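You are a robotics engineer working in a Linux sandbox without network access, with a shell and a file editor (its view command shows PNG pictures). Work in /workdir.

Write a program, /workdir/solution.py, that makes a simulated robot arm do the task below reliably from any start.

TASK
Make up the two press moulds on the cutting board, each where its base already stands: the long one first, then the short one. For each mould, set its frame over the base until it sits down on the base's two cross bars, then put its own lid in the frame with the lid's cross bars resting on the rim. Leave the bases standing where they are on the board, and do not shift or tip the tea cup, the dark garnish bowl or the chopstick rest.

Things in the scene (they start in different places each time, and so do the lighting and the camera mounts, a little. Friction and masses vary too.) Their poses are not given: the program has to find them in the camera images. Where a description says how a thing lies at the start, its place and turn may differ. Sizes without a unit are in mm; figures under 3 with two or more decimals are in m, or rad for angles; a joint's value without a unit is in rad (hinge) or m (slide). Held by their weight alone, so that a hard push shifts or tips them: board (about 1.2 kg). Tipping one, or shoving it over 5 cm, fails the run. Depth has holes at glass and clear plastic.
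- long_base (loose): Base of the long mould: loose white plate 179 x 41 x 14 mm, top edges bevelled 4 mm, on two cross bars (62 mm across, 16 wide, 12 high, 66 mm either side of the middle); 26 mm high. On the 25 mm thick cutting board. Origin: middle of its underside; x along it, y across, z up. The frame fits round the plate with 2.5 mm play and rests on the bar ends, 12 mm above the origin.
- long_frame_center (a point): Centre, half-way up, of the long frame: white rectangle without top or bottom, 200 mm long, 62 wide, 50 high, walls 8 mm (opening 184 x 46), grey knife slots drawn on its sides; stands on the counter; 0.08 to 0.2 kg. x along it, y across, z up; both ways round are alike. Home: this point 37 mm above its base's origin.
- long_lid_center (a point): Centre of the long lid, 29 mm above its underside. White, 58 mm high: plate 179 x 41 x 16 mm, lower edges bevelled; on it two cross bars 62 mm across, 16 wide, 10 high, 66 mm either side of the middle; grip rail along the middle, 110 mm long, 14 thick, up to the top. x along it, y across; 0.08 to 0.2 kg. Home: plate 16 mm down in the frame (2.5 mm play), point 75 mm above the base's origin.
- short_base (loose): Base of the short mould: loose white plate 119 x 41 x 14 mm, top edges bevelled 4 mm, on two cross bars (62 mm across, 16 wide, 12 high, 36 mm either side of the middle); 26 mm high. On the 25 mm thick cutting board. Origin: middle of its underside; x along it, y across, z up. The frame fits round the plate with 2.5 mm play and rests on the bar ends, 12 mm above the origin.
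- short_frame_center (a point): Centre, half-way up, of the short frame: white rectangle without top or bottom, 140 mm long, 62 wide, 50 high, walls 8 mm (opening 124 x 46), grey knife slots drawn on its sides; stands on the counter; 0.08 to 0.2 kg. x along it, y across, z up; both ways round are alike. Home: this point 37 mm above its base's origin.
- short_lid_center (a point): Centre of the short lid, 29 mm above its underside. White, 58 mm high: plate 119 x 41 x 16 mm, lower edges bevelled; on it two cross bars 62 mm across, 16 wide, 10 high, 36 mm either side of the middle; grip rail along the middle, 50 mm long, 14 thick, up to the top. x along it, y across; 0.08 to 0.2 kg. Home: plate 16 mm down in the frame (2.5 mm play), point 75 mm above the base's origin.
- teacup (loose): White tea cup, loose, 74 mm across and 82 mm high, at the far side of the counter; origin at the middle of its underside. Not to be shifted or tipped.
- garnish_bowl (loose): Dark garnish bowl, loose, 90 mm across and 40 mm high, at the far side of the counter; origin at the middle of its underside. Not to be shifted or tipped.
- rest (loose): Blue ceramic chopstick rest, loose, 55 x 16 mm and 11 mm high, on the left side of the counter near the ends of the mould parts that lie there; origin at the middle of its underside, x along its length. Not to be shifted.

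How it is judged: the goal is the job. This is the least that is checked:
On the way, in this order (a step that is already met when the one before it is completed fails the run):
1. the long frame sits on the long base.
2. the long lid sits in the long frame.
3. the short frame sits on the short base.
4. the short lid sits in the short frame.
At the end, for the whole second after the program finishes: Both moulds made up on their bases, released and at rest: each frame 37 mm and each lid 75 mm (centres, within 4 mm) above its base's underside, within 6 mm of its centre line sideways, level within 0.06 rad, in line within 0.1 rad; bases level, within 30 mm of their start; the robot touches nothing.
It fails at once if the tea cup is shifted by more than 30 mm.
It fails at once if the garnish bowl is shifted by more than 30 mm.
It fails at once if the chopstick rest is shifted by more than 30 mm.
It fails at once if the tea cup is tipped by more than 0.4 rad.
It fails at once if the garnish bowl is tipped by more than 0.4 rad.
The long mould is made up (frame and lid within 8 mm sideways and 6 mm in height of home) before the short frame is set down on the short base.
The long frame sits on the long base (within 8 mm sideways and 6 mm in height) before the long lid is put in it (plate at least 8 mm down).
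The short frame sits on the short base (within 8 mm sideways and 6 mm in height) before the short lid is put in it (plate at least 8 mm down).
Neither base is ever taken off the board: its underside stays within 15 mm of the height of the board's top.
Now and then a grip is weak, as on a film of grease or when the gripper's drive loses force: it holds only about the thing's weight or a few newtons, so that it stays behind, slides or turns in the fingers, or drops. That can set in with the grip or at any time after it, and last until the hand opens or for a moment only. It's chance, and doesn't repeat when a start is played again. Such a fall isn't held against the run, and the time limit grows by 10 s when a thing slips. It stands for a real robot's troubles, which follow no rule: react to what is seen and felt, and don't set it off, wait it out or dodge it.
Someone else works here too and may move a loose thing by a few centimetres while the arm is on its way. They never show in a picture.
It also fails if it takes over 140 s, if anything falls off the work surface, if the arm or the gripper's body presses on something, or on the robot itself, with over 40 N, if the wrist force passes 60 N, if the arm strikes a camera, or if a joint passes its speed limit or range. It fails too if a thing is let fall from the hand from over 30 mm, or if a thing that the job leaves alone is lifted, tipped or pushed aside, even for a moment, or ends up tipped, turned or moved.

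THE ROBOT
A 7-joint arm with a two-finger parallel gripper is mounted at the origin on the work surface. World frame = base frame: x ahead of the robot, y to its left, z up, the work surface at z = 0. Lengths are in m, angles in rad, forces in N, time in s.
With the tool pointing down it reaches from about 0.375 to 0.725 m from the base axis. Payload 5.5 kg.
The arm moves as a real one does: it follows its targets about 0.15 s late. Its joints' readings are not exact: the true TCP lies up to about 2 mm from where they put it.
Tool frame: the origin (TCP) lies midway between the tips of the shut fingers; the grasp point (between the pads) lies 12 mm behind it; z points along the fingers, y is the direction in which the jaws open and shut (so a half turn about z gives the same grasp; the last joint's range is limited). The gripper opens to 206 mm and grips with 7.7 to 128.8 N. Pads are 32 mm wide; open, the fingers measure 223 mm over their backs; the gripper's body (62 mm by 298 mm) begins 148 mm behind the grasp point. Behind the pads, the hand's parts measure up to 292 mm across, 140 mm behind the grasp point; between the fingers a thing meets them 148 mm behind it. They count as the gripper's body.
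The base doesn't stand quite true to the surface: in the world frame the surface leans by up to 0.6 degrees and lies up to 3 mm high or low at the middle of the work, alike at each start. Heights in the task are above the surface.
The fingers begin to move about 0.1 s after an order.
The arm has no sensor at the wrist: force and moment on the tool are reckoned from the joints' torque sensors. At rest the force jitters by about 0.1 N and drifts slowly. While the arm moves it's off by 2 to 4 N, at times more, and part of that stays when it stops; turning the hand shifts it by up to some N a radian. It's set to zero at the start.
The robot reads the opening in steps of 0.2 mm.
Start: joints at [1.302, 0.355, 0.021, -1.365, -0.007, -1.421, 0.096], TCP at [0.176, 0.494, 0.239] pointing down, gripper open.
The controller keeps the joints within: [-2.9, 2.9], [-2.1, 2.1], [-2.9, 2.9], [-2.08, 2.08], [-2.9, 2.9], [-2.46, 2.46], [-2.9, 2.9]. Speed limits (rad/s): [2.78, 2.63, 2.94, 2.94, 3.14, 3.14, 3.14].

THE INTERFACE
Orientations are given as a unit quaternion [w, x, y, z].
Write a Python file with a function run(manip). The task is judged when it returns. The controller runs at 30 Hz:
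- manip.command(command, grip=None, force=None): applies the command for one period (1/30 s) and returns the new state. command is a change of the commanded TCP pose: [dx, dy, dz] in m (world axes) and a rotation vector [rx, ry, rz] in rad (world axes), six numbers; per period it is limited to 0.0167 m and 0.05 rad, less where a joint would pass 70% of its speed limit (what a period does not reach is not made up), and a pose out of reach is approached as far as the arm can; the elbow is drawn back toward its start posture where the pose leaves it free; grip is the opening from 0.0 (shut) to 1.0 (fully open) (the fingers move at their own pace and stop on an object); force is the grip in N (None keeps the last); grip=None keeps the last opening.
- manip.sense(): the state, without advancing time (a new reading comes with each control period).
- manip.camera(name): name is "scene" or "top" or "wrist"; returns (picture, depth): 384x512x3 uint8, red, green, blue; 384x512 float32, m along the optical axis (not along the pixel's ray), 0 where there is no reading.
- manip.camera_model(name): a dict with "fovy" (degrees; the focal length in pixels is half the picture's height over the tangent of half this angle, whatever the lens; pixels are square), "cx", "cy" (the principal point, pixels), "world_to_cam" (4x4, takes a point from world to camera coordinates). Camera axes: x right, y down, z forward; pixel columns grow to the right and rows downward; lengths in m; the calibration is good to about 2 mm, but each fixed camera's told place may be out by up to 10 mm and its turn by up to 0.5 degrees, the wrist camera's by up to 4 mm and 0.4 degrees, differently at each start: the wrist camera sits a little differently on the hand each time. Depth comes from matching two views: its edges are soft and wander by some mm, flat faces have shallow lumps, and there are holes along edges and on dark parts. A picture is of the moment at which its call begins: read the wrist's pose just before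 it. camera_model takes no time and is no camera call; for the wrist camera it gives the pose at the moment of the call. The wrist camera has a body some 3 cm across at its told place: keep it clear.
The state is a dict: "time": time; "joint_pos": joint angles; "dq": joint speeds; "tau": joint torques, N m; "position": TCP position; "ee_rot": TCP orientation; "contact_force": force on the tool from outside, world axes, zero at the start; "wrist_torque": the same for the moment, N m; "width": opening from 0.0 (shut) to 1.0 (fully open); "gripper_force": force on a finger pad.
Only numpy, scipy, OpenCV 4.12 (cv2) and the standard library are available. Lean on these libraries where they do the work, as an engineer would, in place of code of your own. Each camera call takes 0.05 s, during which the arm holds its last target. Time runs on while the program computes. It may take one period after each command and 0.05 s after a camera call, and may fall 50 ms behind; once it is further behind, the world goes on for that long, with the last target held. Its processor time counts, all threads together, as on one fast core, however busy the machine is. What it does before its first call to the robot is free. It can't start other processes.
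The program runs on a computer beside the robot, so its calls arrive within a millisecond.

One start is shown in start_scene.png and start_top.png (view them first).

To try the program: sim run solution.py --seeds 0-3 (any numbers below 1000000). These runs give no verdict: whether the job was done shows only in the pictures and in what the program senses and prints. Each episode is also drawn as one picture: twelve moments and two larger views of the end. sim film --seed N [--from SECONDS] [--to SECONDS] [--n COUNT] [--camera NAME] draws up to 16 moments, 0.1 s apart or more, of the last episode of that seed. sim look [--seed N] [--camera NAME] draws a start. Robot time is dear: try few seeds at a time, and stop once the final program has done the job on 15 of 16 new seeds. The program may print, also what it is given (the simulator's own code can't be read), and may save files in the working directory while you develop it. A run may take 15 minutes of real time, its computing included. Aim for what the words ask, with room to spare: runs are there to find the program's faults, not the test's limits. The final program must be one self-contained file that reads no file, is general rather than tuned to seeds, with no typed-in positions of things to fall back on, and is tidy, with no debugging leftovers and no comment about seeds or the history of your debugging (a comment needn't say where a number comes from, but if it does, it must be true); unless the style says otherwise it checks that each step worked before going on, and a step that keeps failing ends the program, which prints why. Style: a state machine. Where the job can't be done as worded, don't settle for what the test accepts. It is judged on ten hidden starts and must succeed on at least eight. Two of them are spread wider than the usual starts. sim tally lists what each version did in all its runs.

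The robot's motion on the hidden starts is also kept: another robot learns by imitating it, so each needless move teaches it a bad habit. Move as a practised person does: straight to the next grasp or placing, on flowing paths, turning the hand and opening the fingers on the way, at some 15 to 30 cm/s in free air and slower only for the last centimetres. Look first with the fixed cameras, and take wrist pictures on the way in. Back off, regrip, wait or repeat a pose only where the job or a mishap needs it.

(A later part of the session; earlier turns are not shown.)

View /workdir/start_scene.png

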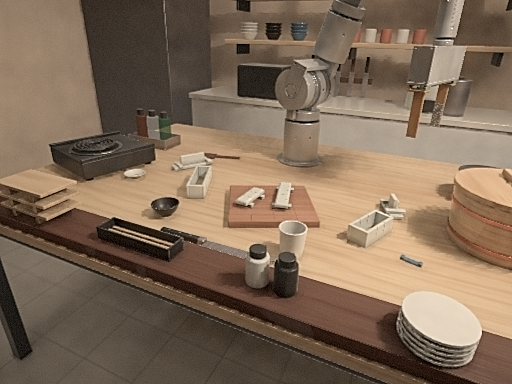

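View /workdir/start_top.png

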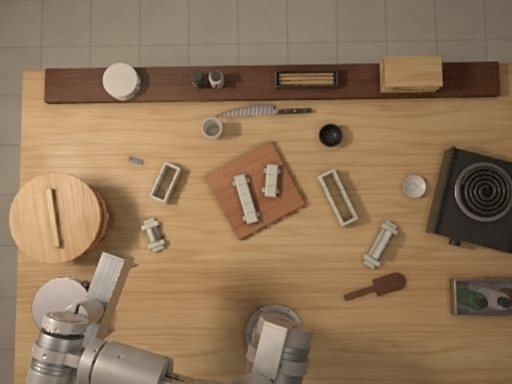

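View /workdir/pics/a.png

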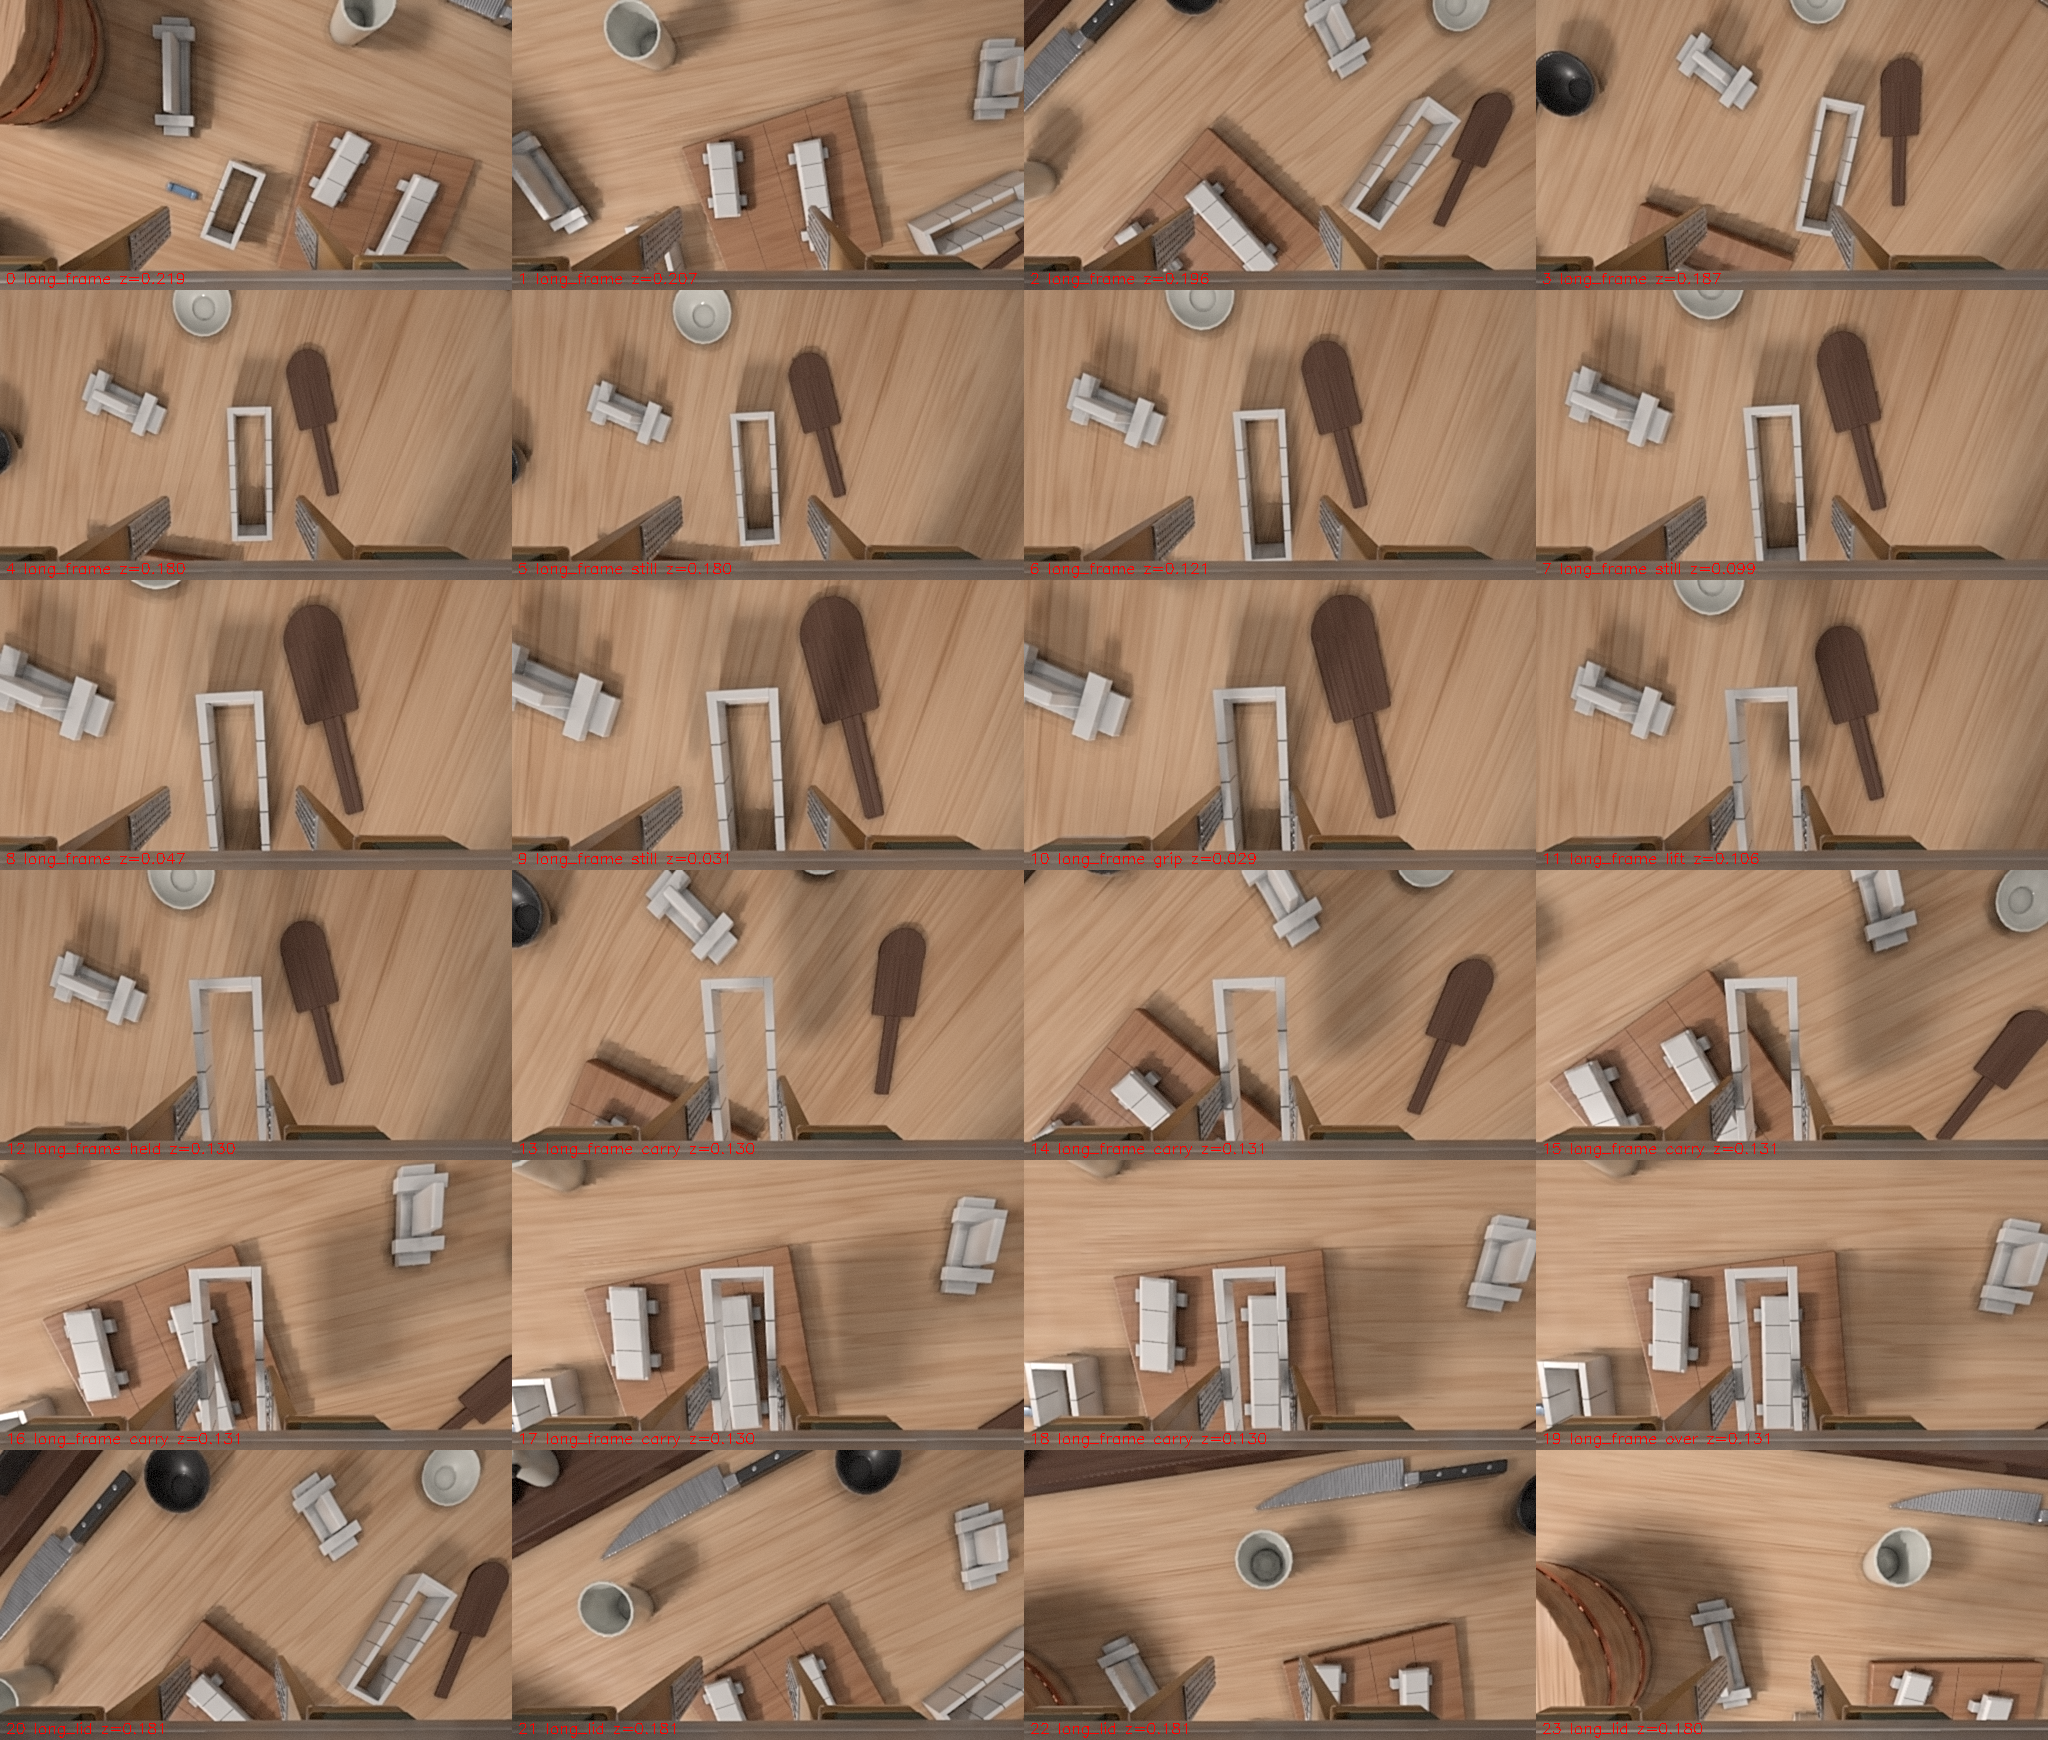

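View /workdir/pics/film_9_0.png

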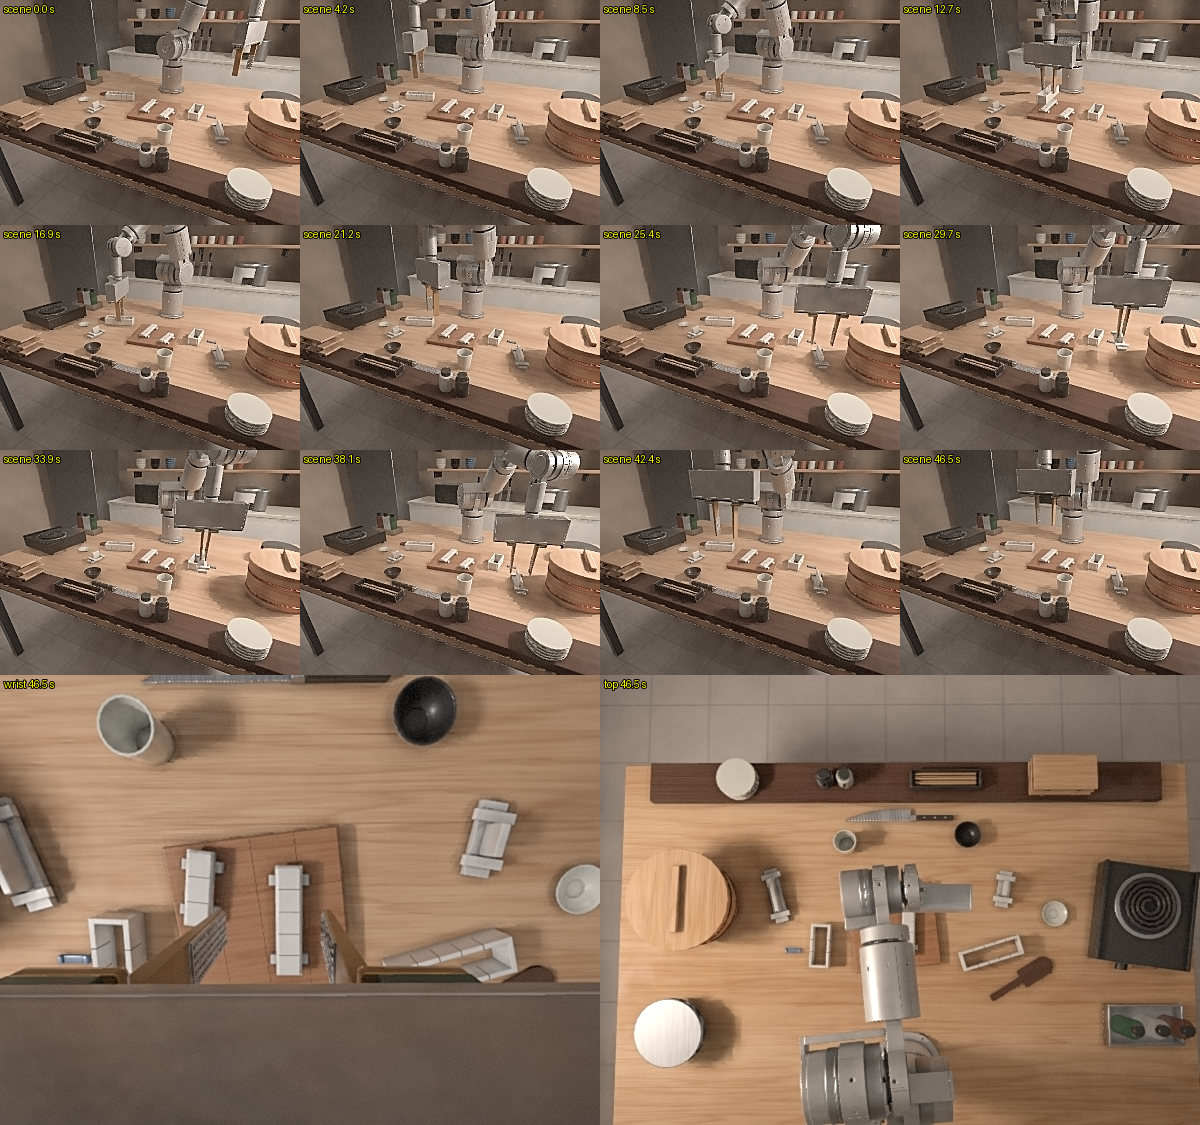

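```bash
cd /workdir; cat > v3.py <<'E'
import cv2,numpy as np,pickle
log,pics,o=pickle.load(open('data/exp.pkl','rb'))
print([(i,p[0]) for i,p in enumerate(pics)][24:])
rows=[]
for i in (7,19,29,len(pics)-4,len(pics)-1):
    tag,s,m,im,dep=pics[i]
    f=192/np.tan(np.radians(m['fovy'])/2)
    v,u=np.mgrid[:384,:512]
    P=np.stack([(u-m['cx'])/f*dep,(v-m['cy'])/f*dep,dep,np.ones_like(dep)],-1)@np.linalg.inv(m['world_to_cam']).T
    h=cv2.applyColorMap(np.clip((P[...,2]+.01)/(.08 if s['position'][2]<.11 else .19)*255,0,255).astype(np.uint8),cv2.COLORMAP_TURBO);h[dep==0]=0
    x=im.astype(np.float32);c=(x[...,0]-x[...,2])/(x.sum(-1)+1)
    c=cv2.applyColorMap(np.clip(c*800,0,255).astype(np.uint8),cv2.COLORMAP_TURBO)
    rows.append(np.vstack([a[90:280,160:320] for a in (im[...,::-1],h,c)]))
cv2.imwrite('pics/a.png',cv2.resize(np.hstack(rows),None,fx=2.5,fy=2.5,interpolation=0))
E
python3 v3.py
```

View /workdir/pics/a.png

```text
[(24, 'long_lid'), (25, 'long_lid still'), (26, 'long_lid'), (27, 'long_lid still'), (28, 'long_lid'), (29, 'long_lid still'), (30, 'long_lid grip'), (31, 'long_lid lift'), (32, 'long_lid held'), (33, 'long_lid carry'), (34, 'long_lid carry'), (35, 'long_lid carry'), (36, 'long_lid carry'), (37, 'long_lid carry'), (38, 'long_lid carry'), (39, 'long_lid over')]
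```

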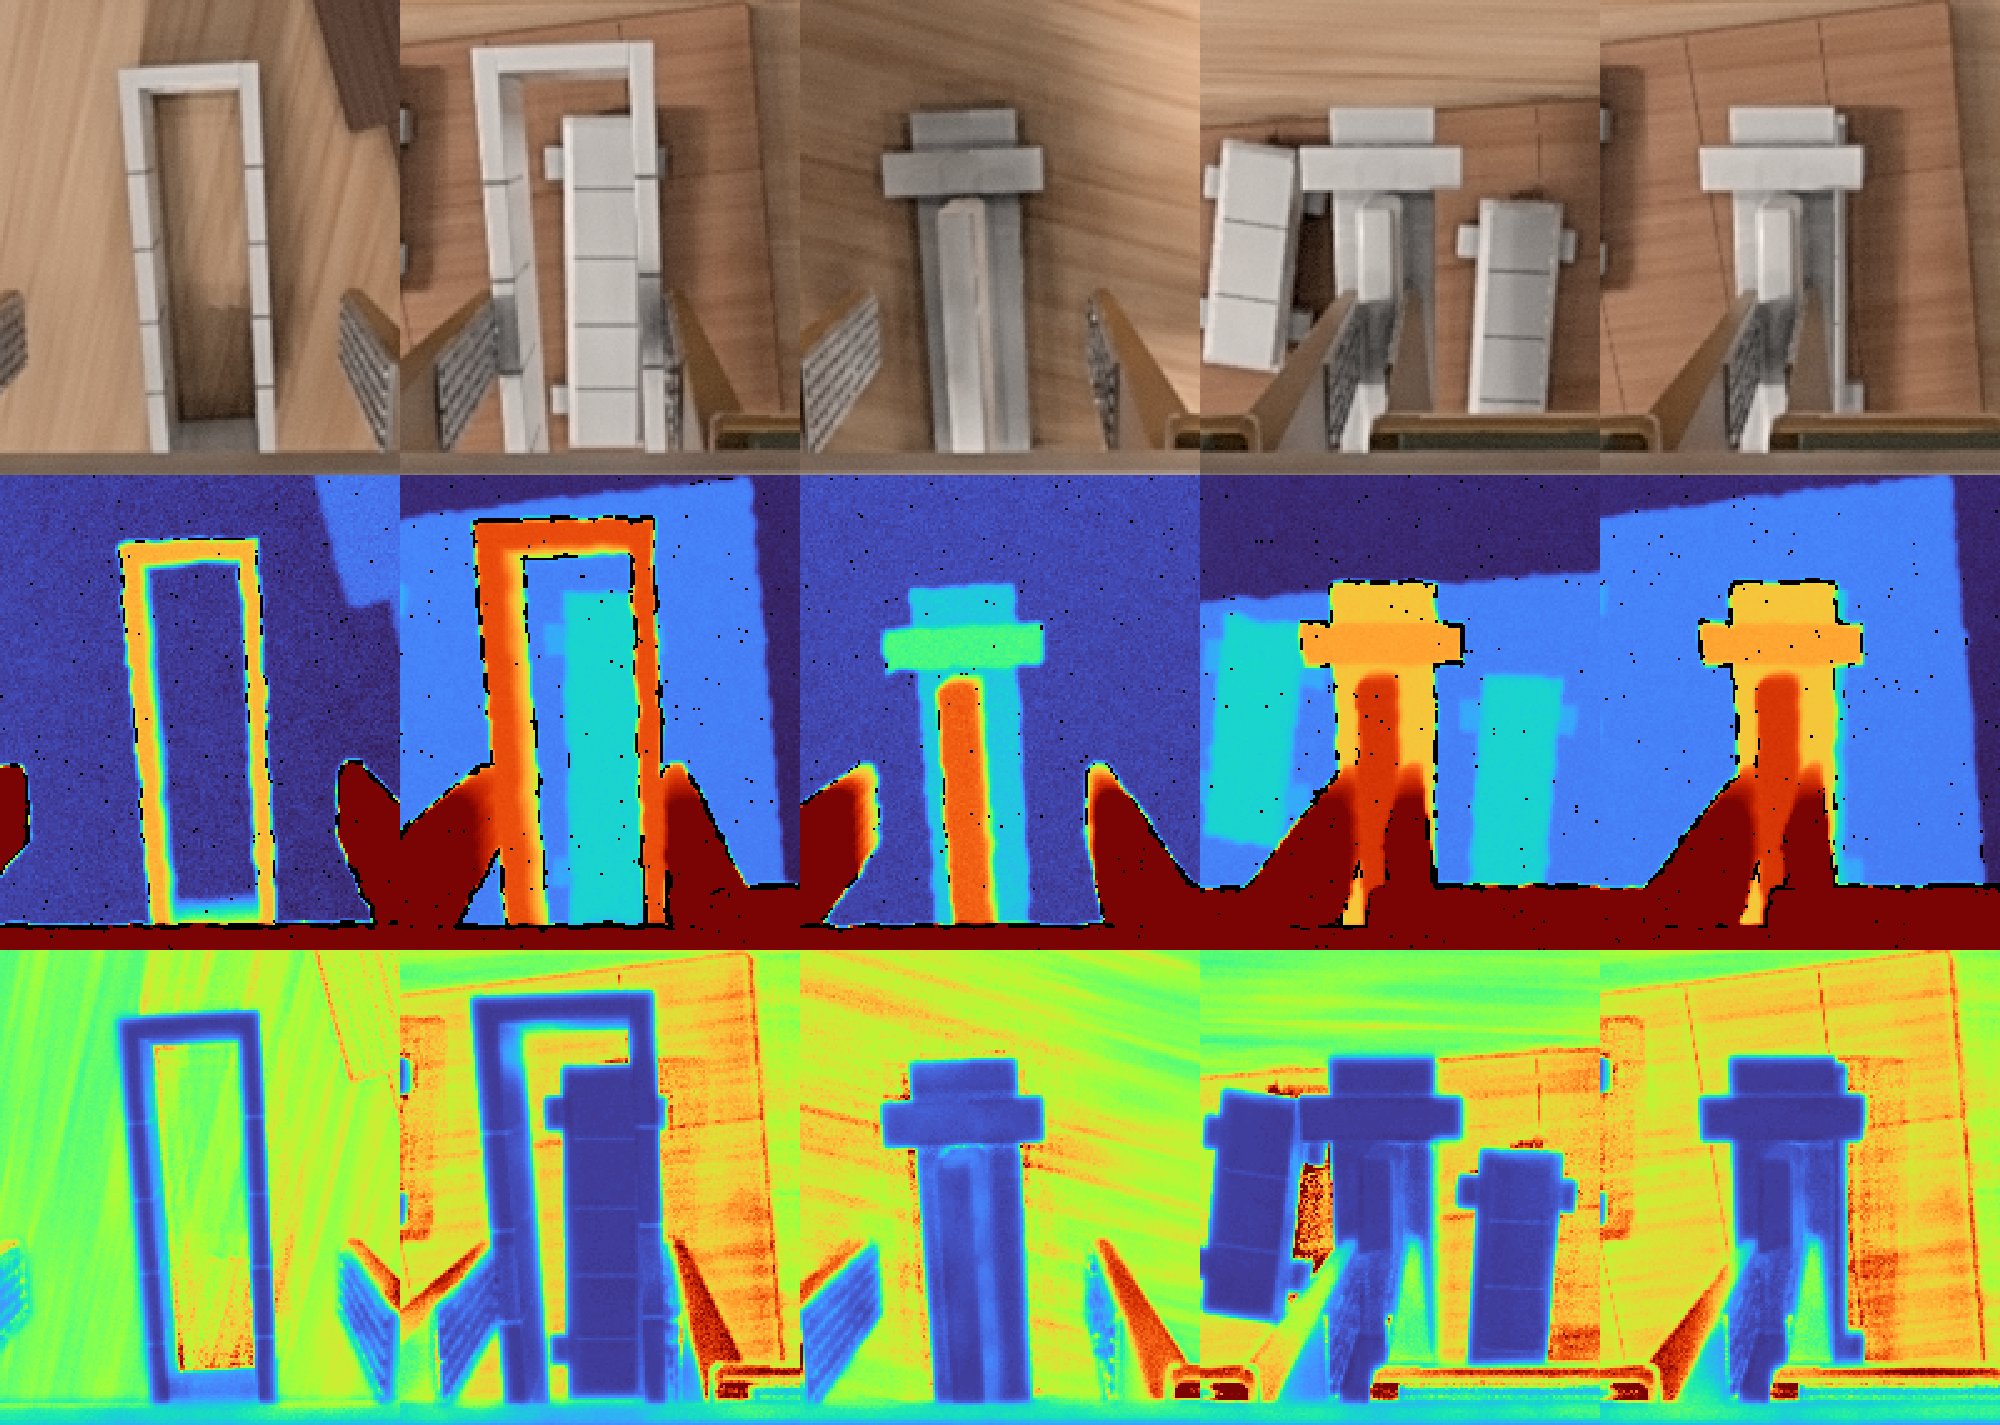

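```bash
cd /workdir; cat > p1.py <<'E'
"""Make up two press moulds: frame over base, lid into frame, long mould first.

The overhead camera gives a rough layout. Wrist depth pictures taken on the way
refine each goal, and show the part in the hand together with its seat, so that
the camera's mounting error cancels when the part is set down.

Poses are 4x4 matrices. A part's origin is the middle of its underside, x along
it, z up. The hand's pose is the tool frame turned so that its z points up too.
"""
import itertools
from collections import Counter, deque, namedtuple

import cv2
import numpy as np
from scipy.spatial.transform import Rotation

cv2.setNumThreads(1)

# ---------------------------------------------------------------- geometry

UPRIGHT = np.diag([1.0, -1.0, -1.0, 1.0])      # tool frame <-> hand frame
HALF_TURN = np.diag([-1.0, -1.0, 1.0, 1.0])


def make_pose(position=(0, 0, 0), rotvec=(0, 0, 0)):
    pose = np.eye(4)
    pose[:3, :3] = cv2.Rodrigues(np.array(rotvec, float))[0]
    pose[:3, 3] = position
    return pose


def transform(pose, points):
    return points @ pose[:3, :3].T + pose[:3, 3]


def yaw_of(pose):
    return np.arctan2(pose[1, 0], pose[0, 0])


def tilt_of(pose):
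    return np.arccos(np.clip(pose[2, 2], -1, 1))


def levelled(pose):
    return make_pose(pose[:3, 3], (0, 0, yaw_of(pose)))


def wrap(angle):
    return (angle + np.pi) % (2 * np.pi) - np.pi


def capped(vector, limit):
    return vector * min(1.0, limit / max(np.linalg.norm(vector), 1e-12))


def distance_to_segment(point, start, end):
    span = end - start
    share = np.clip((point - start) @ span / max(span @ span, 1e-12), 0, 1)
    return np.linalg.norm(point - start - share * span)


# ---------------------------------------------------------------- part models

BAND = 0.004            # a reading this near a face's height lies on that face
CELL = 0.003            # grid of the coarse wrist search
RING = 0.007            # free margin expected round an outline


def part_boxes(kind, length):
    """A part as rows of (centre, half size); length is that of the mould's frame."""
    half, plate, bar = length / 2, length / 2 - 0.0105, length / 2 - 0.034
    if kind == "frame":
        rows = [(0, s * 0.027, 0.025, half, 0.004, 0.025) for s in (-1, 1)]
        rows += [(s * (half - 0.004), 0, 0.025, 0.004, 0.031, 0.025) for s in (-1, 1)]
    elif kind == "base":
        rows = [(0, 0, 0.019, plate, 0.0205, 0.007)]
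        rows += [(s * bar, 0, 0.006, 0.008, 0.031, 0.006) for s in (-1, 1)]
    else:
        rows = [(0, 0, 0.008, plate, 0.0205, 0.008), (0, 0, 0.037, half - 0.045, 0.007, 0.021)]
        rows += [(s * bar, 0, 0.021, 0.008, 0.031, 0.005) for s in (-1, 1)]
    return np.array(rows)


def outline_distance(boxes, xy):
    """Signed distance from points to the boxes' joint outline, seen from above."""
    excess = np.abs(xy[..., None, :] - boxes[:, :2]) - boxes[:, 3:5]
    return excess.max(-1).min(-1)


def grid(half_x, half_y, cell):
    """Cell centres, symmetric about the origin, with shape (rows, columns, 2)."""
    nx, ny = int(half_x / cell), int(half_y / cell)
    return np.stack(np.mgrid[-nx:nx + 1, -ny:ny + 1], -1) * cell


def at_height(xy, z):
    return np.concatenate([xy, np.full(xy.shape[:-1] + (1,), z)], -1)


def turned(xy, angle):
    c, s = np.cos(angle), np.sin(angle)
    return xy @ np.array([[c, s], [-s, c]])


class Shape:
    """A part's upward faces: samples on them, round them and across their edges."""

    def __init__(self, boxes):
        self.boxes = boxes
        self.half = (np.abs(boxes[:, :2]) + boxes[:, 3:5]).max(0)
        tops = np.round(boxes[:, 2] + boxes[:, 5], 4)
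        self.levels = np.unique(tops)
        self.top = self.levels[-1]
        self.sections = [boxes[np.abs(z - BAND - boxes[:, 2]) < boxes[:, 5]] for z in self.levels]
        self._templates = {}
        xy = grid(*(self.half + RING), CELL).reshape(-1, 2)
        faces, ring, edges, normals = [], [], [], []
        for z, section in zip(self.levels, self.sections):
            on_face = outline_distance(boxes[tops == z], xy) < -0.0025
            if z < self.top:
                on_face &= outline_distance(boxes[tops > z], xy) > 0.003
            faces.append(at_height(xy[on_face], z))
            gap = outline_distance(section, xy)
            ring.append(at_height(xy[(gap > 0.003) & (gap < RING)], z))
            for box, axis, sign in itertools.product(boxes[tops == z], (0, 1), (-1, 1)):
                normal, along = sign * np.eye(2)[axis], np.eye(2)[1 - axis]
                steps = np.arange(0.003 - box[4 - axis], box[4 - axis] - 0.0029, 0.002)
                points = box[:2] + normal * box[3 + axis] + steps[:, None] * along
                points = points[outline_distance(section, points + 0.004 * normal) > 0.002]
                edges.append(at_height(points, z - BAND))
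                normals.append(np.tile([*normal, 0], (len(points), 1)))
        self.faces, self.ring = np.vstack(faces), np.vstack(ring)
        self.edges, self.normals = np.vstack(edges), np.vstack(normals)

    def templates(self, angle):
        """Per level, +1 inside the outline and -1 in the margin, at the given turn."""
        key = round(angle, 3)
        if key not in self._templates:
            reach = self.half + RING
            size = np.abs(turned(np.diag(reach), angle)).sum(0)
            xy = turned(grid(*size, CELL), -angle)
            gaps = [outline_distance(section, xy) for section in self.sections]
            self._templates[key] = [(np.clip(-gap / CELL, -1, 1) * (gap < RING)).astype(np.float32)
                                    for gap in gaps]
        return self._templates[key]


# ---------------------------------------------------------------- perception

Fit = namedtuple("Fit", "pose agreement seen sure")


class View:
    """One picture, with its camera's pose."""

    def __init__(self, model, picture, depth, shift=(0, 0, 0)):
        self.picture, self.depth = picture, depth
        self.focal = depth.shape[0] / 2 / np.tan(np.radians(model["fovy"]) / 2)
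        self.centre = np.array([model["cx"], model["cy"]])
        self.pose = make_pose(shift) @ np.linalg.inv(model["world_to_cam"])
        self.counter = self._fit_counter()

    def cloud(self, stride):
        """World points and colours of every stride-th pixel that has a reading."""
        v, u = np.nonzero(self.depth[::stride, ::stride] > 0)
        v, u = v * stride, u * stride
        rays = at_height((np.c_[u, v] - self.centre) / self.focal, 1.0)
        return transform(self.pose, rays * self.depth[v, u, None]), self.picture[v, u]

    def _fit_counter(self):
        points = self.cloud(8)[0]
        rows, plane = at_height(points[:, :2], 1.0), np.zeros(3)
        for tolerance in (0.016, 0.006, 0.004):
            near = np.abs(points[:, 2] - rows @ plane) < tolerance
            if near.sum() > 50:
                plane = np.linalg.lstsq(rows[near], points[near, 2], rcond=None)[0]
        return plane

    def counter_height(self, position):
        return self.counter @ (position[0], position[1], 1.0)

    def project(self, pose, points):
        """Pixels and depths of points given in the frame `pose`."""
        local = transform(np.linalg.inv(self.pose) @ pose, points)
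        depth = np.maximum(local[..., 2], 1e-3)
        return local[..., :2] / depth[..., None] * self.focal + self.centre, depth

    def rise(self, pose, points):
        """How far above each point (along z of `pose`) its ray meets a surface.

        NaN at holes in the depth, +inf outside the picture.
        """
        pixels, depth = self.project(pose, points)
        u, v = np.moveaxis(np.rint(pixels).astype(int), -1, 0)
        rows, columns = self.depth.shape
        reading = self.depth[np.clip(v, 0, rows - 1), np.clip(u, 0, columns - 1)]
        eye = (np.linalg.inv(pose) @ self.pose)[2, 3]
        rise = np.where(reading > 0, (eye - points[..., 2]) * (1 - reading / depth), np.nan)
        return np.where((u < 0) | (u >= columns) | (v < 0) | (v >= rows), np.inf, rise)


def evidence(rise):
    """+1 on a face, -1 where the ray passes it by, 0 where nothing can be told."""
    return (np.abs(rise) <= BAND).astype(np.float32) - (rise < -BAND)


def search(view, shape, guess, reach, angles):
    """Best match of the outlines within `reach` of the guess, in the guess's plane."""
    span = np.linalg.norm(shape.half + RING) + reach + CELL
    xy = grid(span, span, CELL)
    maps = [evidence(view.rise(guess, at_height(xy, z))) for z in shape.levels]
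    shifts = grid(reach, reach, CELL)
    stay_put = np.linalg.norm(shifts, axis=-1) / CELL
    best = (-np.inf, None)
    for angle in angles:
        score = -stay_put - 20 * abs(angle)
        for level_map, template in zip(maps, shape.templates(angle)):
            i, j = (len(xy) - len(shifts) + 1 - np.array(template.shape)) // 2
            window = level_map[i:len(xy) - i, j:len(xy) - j]
            score = score + cv2.matchTemplate(window, template, cv2.TM_CCORR)
        if score.max() > best[0]:
            shift = shifts[np.unravel_index(score.argmax(), score.shape)]
            best = (score.max(), make_pose((*shift, 0), (0, 0, angle)))
    return guess @ best[1]


def robust_solve(rows, values, scale, prior):
    """Least squares with Cauchy weights; `prior` holds unobserved unknowns at zero."""
    solution, weights = np.zeros(3), np.ones(len(values))
    for _ in range(3):
        weighted = rows.T * weights
        solution = np.linalg.solve(weighted @ rows + np.diag(prior), weighted @ values)
        weights = 1 / (1 + ((values - rows @ solution) / scale) ** 2)
    return solution


def refine(view, shape, pose):
    """Fit height and tilt to the faces, and place and turn to their edges."""
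    across = np.linspace(-0.004, 0.004, 17)
    profiles = shape.edges[:, None] + across[:, None] * shape.normals[:, None]
    (x, y, _), (nx, ny, _) = shape.edges.T, shape.normals.T
    edge_rows = np.c_[nx, ny, x * ny - y * nx]
    face_rows = np.c_[np.ones(len(shape.faces)), shape.faces[:, 1], -shape.faces[:, 0]]
    for tolerance in (0.007, BAND, BAND):
        rise = view.rise(pose, shape.faces)
        near = np.abs(rise) < tolerance
        lift, roll, pitch = robust_solve(face_rows[near], rise[near], 0.001, (1, 1e-3, 1e-3))
        pivot = make_pose((0, 0, shape.top))
        pose = pose @ pivot @ make_pose((0, 0, lift), (roll, pitch, 0)) @ np.linalg.inv(pivot)

        rise = view.rise(pose, profiles)
        solid = np.where(np.isnan(rise), 0.5, rise > 0)
        clean = (solid[:, 0] == 1) & (solid[:, -1] == 0) & ~(rise > 2 * BAND).any(1)
        offsets = (solid[clean].mean(1) - 0.5) * len(across) * (across[1] - across[0])
        dx, dy, turn = robust_solve(edge_rows[clean], offsets, 0.001, (0.3, 0.3, 1e-3))
        pose = pose @ make_pose((dx, dy, 0), (0, 0, turn))

    faces, ring = evidence(view.rise(pose, shape.faces)), evidence(view.rise(pose, shape.ring))
    agreement = (3 * (faces > 0).sum() + (ring < 0).sum()) / max(
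        3 * np.abs(faces).sum() + np.abs(ring).sum(), 1)
    information = edge_rows[clean].T @ edge_rows[clean] + np.diag((1e-3, 1e-3, 1e-6))
    spread = np.sqrt(np.diag(np.linalg.inv(information))) * (1, 1, shape.half[0])
    seen = (faces > 0).mean()
    return Fit(pose, agreement, seen, agreement > 0.85 and seen > 0.15 and spread.max() < 0.6)


TRACK_REACH = 0.066
TRACK_ANGLES = np.radians(np.arange(-30, 31, 5))


def track(view, shape, guess):
    """Fit a standing part near where it was last seen."""
    return refine(view, shape, search(view, shape, guess, TRACK_REACH, TRACK_ANGLES))
E
cat > t1.py <<'E'
from p1 import *
import pickle,time
np.set_printoptions(precision=1,suppress=True,linewidth=200)
log,pics,o=pickle.load(open('data/exp.pkl','rb'))
for c,s in log[::100]:
    print(s['joint_pos'].round(2).tolist(), round(np.arctan2(c[1],c[0])-c[3],2))
S={f'{n}_{k}':Shape(part_boxes(k,L)) for n,L in (('long',.2),('short',.14)) for k in ('frame','base','lid')}
def hand(s):
    H=np.eye(4);H[:3,:3]=Rotation.from_quat(s['ee_rot'],scalar_first=True).as_matrix();H[:3,3]=s['position'];return H@UPRIGHT
def show(T): return np.r_[T[:3,3]*1000,np.degrees(Rotation.from_matrix(T[:3,:3]).as_euler('xyz'))]
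for name in S:
  print(name)
  for i,(tag,s,m,im,dep) in enumerate(pics):
    t=time.time();v=View(m,im,dep);x,y,a=o[name][:3]
    g=make_pose((x,y,v.counter_height((x,y))+.025*('base' in name)),(0,0,a))
    f=track(v,S[name],g);t=time.time()-t
    if f.seen>.1: print('  ',i,tag,show(f.pose),round(f.agreement,2),round(f.seen,2),f.sure,'cz',round(v.counter_height((x,y))*1000,1),'hand',show(hand(s))[[0,1,2,5]],int(t*1000))
for i,(tag,s,m,im,dep) in enumerate(pics):
    if s['gripper_force']>5:
        v=View(m,im,dep);H=hand(s);sh=S[tag.split()[0]]
        f=refine(v,sh,search(v,sh,H@make_pose((0,0,-.03)),.02,[0.]))
        print(i,tag,show(np.linalg.inv(H)@f.pose),round(f.agreement,2),round(f.seen,2),f.sure)
E
OMP_NUM_THREADS=1 python3 t1.py
```

```text
[1.3, 0.36, 0.02, -1.37, -0.01, -1.42, 0.1] 0.0
[-0.16, 0.39, -0.51, -1.57, 0.2, -1.23, 0.6] 0.67
[-0.37, 0.48, -0.23, -1.85, 0.15, -0.82, 0.64] 0.67
[-0.34, 0.3, -0.1, -1.76, 0.03, -1.08, 0.61] 0.49
[-0.21, 0.34, -0.22, -1.73, 0.08, -1.08, 0.53] 0.57
[-0.39, 0.47, -0.19, -1.87, 0.12, -0.81, 0.66] 0.67
[-0.01, 0.46, 0.2, -1.35, -0.09, -1.34, 0.68] 0.51
[0.6, 0.79, 0.27, -1.01, -0.2, -1.37, 0.58] 0.4
[0.64, 0.79, 0.2, -0.94, -0.14, -1.41, 0.54] 0.4
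[0.2, 0.32, -0.13, -1.75, 0.05, -1.08, 0.06] 0.0
[0.65, 0.85, 0.17, -1.06, -0.14, -1.25, 0.54] 0.4
[0.61, 0.78, 0.22, -0.81, -0.15, -1.57, 0.52] 0.36
[-0.01, 0.81, 0.28, -0.54, -0.2, -1.8, 0.13] 0.0
long_frame
   1 long_frame [ 356.9 -274.7   -7.2   -0.9   -0.1  108.2] 0.99 0.65 True cz -6.6 hand [474.8  91.1 207.2 -10.5] 21
   2 long_frame [ 355.9 -273.3   -6.6   -1.     0.   108.3] 1.0 0.99 True cz -6.2 hand [460.1 -85.8 195.6 -39.5] 20
   3 long_frame [ 355.3 -270.8   -6.    -0.7    0.   108.3] 1.0 0.88 True cz -5.9 hand [ 407.8 -204.7  186.6  -61.3] 21
   4 long_frame [ 354.9 -269.5   -5.7   -0.6   -0.   108.2] 1.0 1.0 True cz -5.7 hand [ 367.8 -257.8  180.1  -73. ] 21
   5 long_frame still [ 355.3 -269.4   -5.9   -0.9    0.1  108.1] 1.0 0.99 True cz -5.7 hand [ 360.5 -267.3  180.4  -75. ] 21
   6 long_frame [ 355.5 -269.4   -5.8   -1.1    0.2  108.3] 1.0 0.87 True cz -5.7 hand [ 358.3 -269.3  120.9  -75. ] 21
   7 long_frame still [ 355.2 -269.7   -5.8   -0.7    0.1  108.2] 1.0 0.84 True cz -5.7 hand [ 360.  -266.7   98.6  -75. ] 20
   8 long_frame [ 355.1 -269.4   -5.8   -0.9    0.   108.2] 1.0 0.73 True cz -5.8 hand [ 358.4 -268.7   47.   -74.9] 22
   9 long_frame still [ 368.2 -309.2   -5.9   -0.8   -0.1  108.2] 0.81 0.59 False cz -5.8 hand [ 360.7 -267.4   30.6  -74.9] 22
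   10 long_frame grip [ 360.2 -269.1   -5.9   -1.     0.   107.3] 0.99 0.71 True cz -5.8 hand [ 359.8 -266.9   29.3  -75. ] 21
   20 long_lid [ 360.6 -271.8   -7.1   -1.    -0.   107.2] 1.0 0.96 True cz -6.9 hand [ 528.  -100.7  180.5  -43.8] 21
   21 long_lid [ 403.3 -230.    -7.7   -0.1   -0.2  107.2] 0.63 0.32 False cz -7.7 hand [589.3  50.1 180.6 -24.9] 19
   37 long_lid carry [ 412.6 -259.8   -6.2    0.3   -0.4  106.7] 0.62 0.26 False cz -6.4 hand [468.2  19.9 130.8   1. ] 22
   38 long_lid carry [ 409.8 -252.5   -6.3    0.4   -0.4  107. ] 0.62 0.38 False cz -6.3 hand [454.9   3.5 130.5   0.2] 21
   39 long_lid over [ 411.9 -259.4   -6.6    0.7   -0.1  107.4] 0.63 0.41 False cz -6.3 hand [452.   -0.3 130.5  -0.1] 21
long_base
   0 long_frame [446.7  -6.   19.3   0.9  -0.   -0.2] 0.99 0.74 True cz -5.5 hand [417.1 274.7 219.4  20.1] 45
   1 long_frame [443.9  -5.   19.7   0.2  -0.5  -0.6] 0.99 0.58 True cz -5.1 hand [474.8  91.1 207.2 -10.5] 28
   2 long_frame [442.   -3.2  20.4   0.3  -0.4   0. ] 0.99 0.92 True cz -4.5 hand [460.1 -85.8 195.6 -39.5] 29
   14 long_frame carry [441.3  -3.3  21.2  -0.3  -0.2   0.3] 1.0 0.38 True cz -4.0 hand [ 421.6 -153.7  130.5  -40.8] 18
   15 long_frame carry [441.2  -5.5  20.8   0.   -0.2   1.5] 1.0 0.51 True cz -4.3 hand [438.5 -99.7 130.5 -26.1] 18
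   16 long_frame carry [441.8  -4.4  20.5   0.7  -0.3  -0.7] 0.99 0.32 True cz -4.5 hand [447.8 -51.8 130.5 -13.4] 18
   17 long_frame carry [442.7  -4.5  20.3   0.1  -0.4  -0. ] 0.99 0.93 True cz -4.6 hand [451.3 -18.3 130.4  -4.7] 18
   18 long_frame carry [442.8  -7.1  20.2   0.1  -0.4  -0.3] 0.98 0.9 True cz -4.8 hand [452.   -1.  130.4  -0.5] 18
   19 long_frame over [442.6  -7.2  20.3  -0.1  -0.3  -0. ] 0.99 0.91 True cz -4.7 hand [452.7  -0.3 131.4   0. ] 18
   20 long_lid [442.7  -3.1  20.2   0.8  -0.4  -0.1] 0.99 0.42 True cz -4.7 hand [ 528.  -100.7  180.5  -43.8] 17
   21 long_lid [458.8  -2.7  20.8   1.9   0.8  -0.7] 0.81 0.13 False cz -5.4 hand [589.3  50.1 180.6 -24.9] 18
   22 long_lid [444.6  -6.5  19.3   0.1   0.3   0.1] 1.0 0.29 False cz -6.1 hand [604.7 217.3 180.6  -6.9] 18
   23 long_lid [445.7  -6.2  19.2  -0.4   0.6  -1.3] 0.99 0.17 False cz -6.6 hand [583.8 350.5 180.4   6.6] 18
   34 long_lid carry [445.2  -7.5  20.3   0.5   0.7   0.5] 0.99 0.26 False cz -5.6 hand [552.2 208.4 131.    8.3] 19
   35 long_lid carry [444.4  -5.8  19.8  -0.2  -0.2  -1. ] 1.0 0.45 True cz -5.2 hand [525.9 123.2 131.    5.3] 22
   36 long_lid carry [443.8  -5.9  19.9   0.8  -0.3  -0.9] 1.0 0.62 True cz -5.0 hand [493.3  57.8 131.    2.7] 21
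   37 long_lid carry [443.1  -4.2  20.3   1.1  -0.3  -0.2] 1.0 0.38 True cz -4.9 hand [468.2  19.9 130.8   1. ] 21
long_lid
   0 long_frame [545.6 436.4  -4.2   0.2  -0.3  17.3] 0.99 0.81 True cz -4.1 hand [417.1 274.7 219.4  20.1] 40
   1 long_frame [542.9 437.7  -3.   -0.3  -0.3  17.4] 0.96 0.69 True cz -2.9 hand [474.8  91.1 207.2 -10.5] 28
   22 long_lid [543.9 435.5  -3.3  -0.6  -0.3  17.8] 0.97 0.45 True cz -3.1 hand [604.7 217.3 180.6  -6.9] 28
   23 long_lid [544.7 435.1  -4.    0.7  -0.4  17.1] 0.98 0.63 True cz -3.9 hand [583.8 350.5 180.4   6.6] 27
   24 long_lid [545.3 434.6  -4.4   0.8  -0.4  17.2] 0.99 0.85 True cz -4.5 hand [562.7 416.9 180.7  13.4] 27
   25 long_lid still [545.6 434.3  -4.5  -0.2  -0.3  17.2] 0.99 0.9 True cz -4.5 hand [556.7 431.7 180.5  15. ] 27
   26 long_lid [546.  434.3  -4.3   0.3  -0.4  17.4] 0.99 0.87 True cz -4.4 hand [554.9 430.7 118.3  15. ] 29
   27 long_lid still [546.1 434.3  -4.4   0.3  -0.3  17.5] 0.99 0.86 True cz -4.4 hand [555.5 431.8 100.1  15. ] 27
   28 long_lid [546.5 434.   -4.2   0.3  -0.2  17.4] 0.99 0.67 True cz -4.3 hand [555.3 431.6  45.3  15. ] 26
   29 long_lid still [546.6 434.2  -4.2   0.5  -0.3  17.4] 0.99 0.65 True cz -4.3 hand [556.2 432.3  30.8  15. ] 30
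   30 long_lid grip [549.6 430.2  -3.5   0.4  -0.7  15.1] 1.0 0.47 True cz -4.3 hand [556.4 432.6  30.4  15. ] 31
short_frame
   0 long_frame [383.1 279.1  -5.6   0.4   0.2 178.3] 1.0 1.0 True cz -5.2 hand [417.1 274.7 219.4  20.1] 18
   17 long_frame carry [453.  224.8  -3.2  -0.4   0.5 177.2] 0.49 0.14 False cz -3.5 hand [451.3 -18.3 130.4  -4.7] 9
   18 long_frame carry [380.2 282.   -3.8  -0.2   0.1 177.6] 0.94 0.54 True cz -3.7 hand [452.   -1.  130.4  -0.5] 9
   19 long_frame over [380.3 281.4  -4.   -0.1   0.6 178. ] 0.97 0.56 True cz -3.7 hand [452.7  -0.3 131.4   0. ] 10
   36 long_lid carry [457.5 278.1  -4.3  -0.2   0.2 177.8] 0.57 0.29 False cz -4.1 hand [493.3  57.8 131.    2.7] 15
   37 long_lid carry [424.4 279.4  -4.   -0.    0.3 178.5] 0.71 0.44 False cz -4.0 hand [468.2  19.9 130.8   1. ] 15
   38 long_lid carry [380.  281.6  -4.3  -0.1   0.5 178.4] 0.89 0.6 True cz -3.8 hand [454.9   3.5 130.5   0.2] 15
   39 long_lid over [379.6 281.2  -4.    0.1  -0.  178.3] 0.96 0.62 True cz -3.8 hand [452.   -0.3 130.5  -0.1] 16
short_base
   0 long_frame [499.5 132.5  19.9   0.2   0.1 173.6] 0.98 0.96 True cz -5.0 hand [417.1 274.7 219.4  20.1] 33
   1 long_frame [496.7 134.2  20.5  -0.    0.5 173.6] 0.98 0.98 True cz -4.2 hand [474.8  91.1 207.2 -10.5] 20
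   2 long_frame [493.7 136.6  22.3  -3.8  -0.9 172.1] 0.98 0.11 False cz -3.6 hand [460.1 -85.8 195.6 -39.5] 21
   15 long_frame carry [494.9 135.6  21.7  -0.4   0.4 173.7] 0.99 0.68 True cz -3.1 hand [438.5 -99.7 130.5 -26.1] 20
   16 long_frame carry [495.4 134.5  21.3   0.4   0.5 173.2] 0.99 0.96 True cz -3.4 hand [447.8 -51.8 130.5 -13.4] 21
   17 long_frame carry [495.8 133.9  21.1  -0.3   0.2 173.3] 0.98 0.95 True cz -3.6 hand [451.3 -18.3 130.4  -4.7] 22
   18 long_frame carry [496.3 133.5  21.1  -0.4   0.2 173.3] 0.99 0.97 True cz -3.8 hand [452.   -1.  130.4  -0.5] 22
   19 long_frame over [496.4 133.6  21.   -0.5   0.3 173.6] 0.99 0.97 True cz -3.8 hand [452.7  -0.3 131.4   0. ] 24
   21 long_lid [496.1 134.4  20.8  -0.7  -0.1 174. ] 1.0 0.5 True cz -4.2 hand [589.3  50.1 180.6 -24.9] 20
   22 long_lid [497.8 135.   20.3   0.   -0.5 172.1] 1.0 0.19 False cz -5.0 hand [604.7 217.3 180.6  -6.9] 21
   23 long_lid [498.4 131.9  19.6   0.3  -0.6 174.1] 0.99 0.36 True cz -5.6 hand [583.8 350.5 180.4   6.6] 24
   24 long_lid [498.6 134.7  19.6  -0.7  -0.8 169. ] 0.99 0.34 True cz -6.1 hand [562.7 416.9 180.7  13.4] 22
   25 long_lid still [498.9 132.5  19.4  -0.1  -0.6 172.4] 0.99 0.35 True cz -6.0 hand [556.7 431.7 180.5  15. ] 21
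   26 long_lid [499.8 132.9  20.5   0.3  -1.6 171.5] 0.98 0.14 False cz -5.8 hand [554.9 430.7 118.3  15. ] 20
   32 long_lid held [499.3 131.8  20.5  -0.1  -1.7 172.1] 0.97 0.17 False cz -5.8 hand [555.3 432.6 129.5  15. ] 23
   33 long_lid carry [498.2 131.5  19.7  -0.4   0.3 173.8] 1.0 0.49 True cz -5.2 hand [563.4 296.3 130.6  11.1] 21
   34 long_lid carry [498.1 131.2  20.1  -0.3   0.2 174.6] 1.0 0.56 True cz -4.8 hand [552.2 208.4 131.    8.3] 22
   36 long_lid carry [497.3 132.5  20.8  -0.6   0.3 173.8] 0.98 0.97 True cz -4.2 hand [493.3  57.8 131.    2.7] 23
   37 long_lid carry [496.3 133.3  20.9  -0.8   0.3 173.6] 0.99 0.96 True cz -4.0 hand [468.2  19.9 130.8   1. ] 22
   38 long_lid carry [496.3 133.7  20.9  -0.1   0.2 173.1] 0.99 0.97 True cz -3.9 hand [454.9   3.5 130.5   0.2] 13
   39 long_lid over [496.4 133.4  21.   -0.4   0.2 173.6] 0.99 0.97 True cz -3.8 hand [452.   -0.3 130.5  -0.1] 13
short_lid
   1 long_frame [ 574.  -321.3   -5.4    0.3    0.3  171.2] 0.98 0.85 True cz -5.4 hand [474.8  91.1 207.2 -10.5] 16
   2 long_frame [ 572.3 -318.8   -4.6   -0.     0.6  171.1] 0.98 0.76 True cz -4.6 hand [460.1 -85.8 195.6 -39.5] 17
   3 long_frame [ 572.1 -316.9   -3.9   -0.4    0.5  171.3] 0.99 0.94 True cz -3.9 hand [ 407.8 -204.7  186.6  -61.3] 25
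   4 long_frame [ 572.3 -316.2   -3.7   -0.2    0.6  171.1] 0.99 0.84 True cz -3.6 hand [ 367.8 -257.8  180.1  -73. ] 26
   5 long_frame still [ 572.4 -315.7   -3.5   -0.3    0.6  171.1] 0.98 0.84 True cz -3.5 hand [ 360.5 -267.3  180.4  -75. ] 28
   6 long_frame [ 572.2 -315.6   -3.5   -0.6    0.8  171.4] 0.99 0.79 True cz -3.5 hand [ 358.3 -269.3  120.9  -75. ] 23
   7 long_frame still [ 572.5 -315.6   -3.6   -0.2    0.6  171.6] 0.98 0.78 True cz -3.5 hand [ 360.  -266.7   98.6  -75. ] 32
   8 long_frame [ 572.  -315.4   -3.5   -0.6    0.7  171.6] 0.99 0.65 True cz -3.5 hand [ 358.4 -268.7   47.   -74.9] 25
   9 long_frame still [ 571.8 -315.4   -3.7   -0.7    0.4  170.8] 0.99 0.52 True cz -3.6 hand [ 360.7 -267.4   30.6  -74.9] 26
   10 long_frame grip [ 571.9 -315.7   -3.6   -0.2    0.6  170.8] 0.99 0.51 True cz -3.5 hand [ 359.8 -266.9   29.3  -75. ] 29
   11 long_frame lift [ 572.4 -315.7   -3.6   -0.5    0.6  171.2] 0.99 0.78 True cz -3.5 hand [ 359.6 -269.1  106.2  -75.3] 29
   12 long_frame held [ 572.4 -315.9   -3.5   -0.2    0.6  171.6] 0.99 0.81 True cz -3.5 hand [ 361.  -266.   129.7  -74.8] 26
   13 long_frame carry [ 571.7 -317.3   -4.1   -0.6    0.5  171.5] 1.0 0.9 True cz -4.1 hand [ 400.1 -202.   130.4  -54.9] 30
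   14 long_frame carry [ 571.5 -318.    -4.6   -0.5    0.4  170.9] 1.0 0.58 True cz -4.6 hand [ 421.6 -153.7  130.5  -40.8] 28
   15 long_frame carry [ 572.1 -319.3   -5.2   -0.5    0.3  171.7] 0.99 0.56 True cz -5.1 hand [438.5 -99.7 130.5 -26.1] 30
   16 long_frame carry [ 572.6 -320.5   -5.5   -0.3    0.4  171.2] 0.99 0.85 True cz -5.4 hand [447.8 -51.8 130.5 -13.4] 28
   17 long_frame carry [ 572.7 -321.5   -5.7   -0.6    0.3  171.7] 0.97 0.84 True cz -5.6 hand [451.3 -18.3 130.4  -4.7] 29
   18 long_frame carry [ 573.  -322.    -5.7    0.2    0.3  171.3] 0.98 0.83 True cz -5.7 hand [452.   -1.  130.4  -0.5] 29
   19 long_frame over [ 573.  -321.8   -5.7   -0.3    0.3  170.8] 0.99 0.86 True cz -5.7 hand [452.7  -0.3 131.4   0. ] 30
   20 long_lid [ 571.9 -318.9   -5.2   -0.4    0.6  171.5] 0.99 0.89 True cz -5.0 hand [ 528.  -100.7  180.5  -43.8] 32
   21 long_lid [ 572.1 -321.3   -6.3   -0.5    0.3  170.8] 0.97 0.87 True cz -6.1 hand [589.3  50.1 180.6 -24.9] 28
   36 long_lid carry [ 573.6 -321.4   -5.7   -0.4    0.3  171.9] 0.95 0.34 True cz -5.7 hand [493.3  57.8 131.    2.7] 16
   37 long_lid carry [ 573.4 -321.7   -5.6   -0.3    0.2  171.8] 0.98 0.65 True cz -5.5 hand [468.2  19.9 130.8   1. ] 19
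   38 long_lid carry [ 573.  -321.9   -5.5   -0.1    0.4  171.1] 0.97 0.81 True cz -5.5 hand [454.9   3.5 130.5   0.2] 30
   39 long_lid over [ 572.9 -321.9   -5.5   -0.1    0.3  171.1] 0.98 0.84 True cz -5.4 hand [452.   -0.3 130.5  -0.1] 28
10 long_frame grip [ 18.1   0.5 -35.1   1.   -0.2   2.4] 0.86 0.61 False
11 long_frame lift [ 16.4   1.1 -33.6   1.4   1.4   2.2] 0.86 0.59 False
12 long_frame held [  2.1  -0.4 -35.1   0.8  -0.1   2.5] 1.0 0.71 True
13 long_frame carry [  2.3  -0.3 -35.2   0.8  -0.1   2.4] 1.0 0.7 True
14 long_frame carry [ 18.    0.6 -35.1   1.1  -0.1   2.5] 0.86 0.6 False
15 long_frame carry [  0.5   0.6 -31.7   1.    2.3   1.8] 0.85 0.52 True
16 long_frame carry [ 17.9   0.3 -35.2   0.8   0.    2.6] 0.85 0.6 False
17 long_frame carry [ 17.9   0.5 -35.1   1.    0.    2.4] 0.86 0.6 False
18 long_frame carry [  2.2  -0.4 -35.2   0.6  -0.    2.3] 1.0 0.7 True
19 long_frame over [  2.6  -0.3 -35.2   0.9  -0.1   2.4] 1.0 0.7 True
30 long_lid grip [ -7.2  -0.6 -33.9   0.5  -0.7   0.2] 1.0 0.47 True
31 long_lid lift [ -7.5  -1.1 -33.5   0.5  -0.4   0.7] 0.99 0.47 True
32 long_lid held [ -7.4  -0.9 -33.7   0.2  -0.5   0.4] 1.0 0.46 True
33 long_lid carry [ -7.7  -1.3 -33.4   0.3  -0.2   0.6] 0.99 0.47 True
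34 long_lid carry [ -7.3  -1.  -33.7   0.3  -0.5   0.5] 1.0 0.46 True
35 long_lid carry [ -7.4  -1.1 -33.6  -0.3  -0.4   0.5] 0.99 0.47 True
36 long_lid carry [ -7.4  -1.  -33.6   0.5  -0.5   0.3] 0.99 0.46 True
37 long_lid carry [ -7.2  -1.  -33.6   0.1  -0.3   0.5] 0.99 0.47 True
38 long_lid carry [ -7.5  -0.8 -33.7   0.3  -0.5   0.3] 0.99 0.46 True
39 long_lid over [ -7.5  -0.8 -33.6  -0.1  -0.4   0.2] 1.0 0.47 True
```

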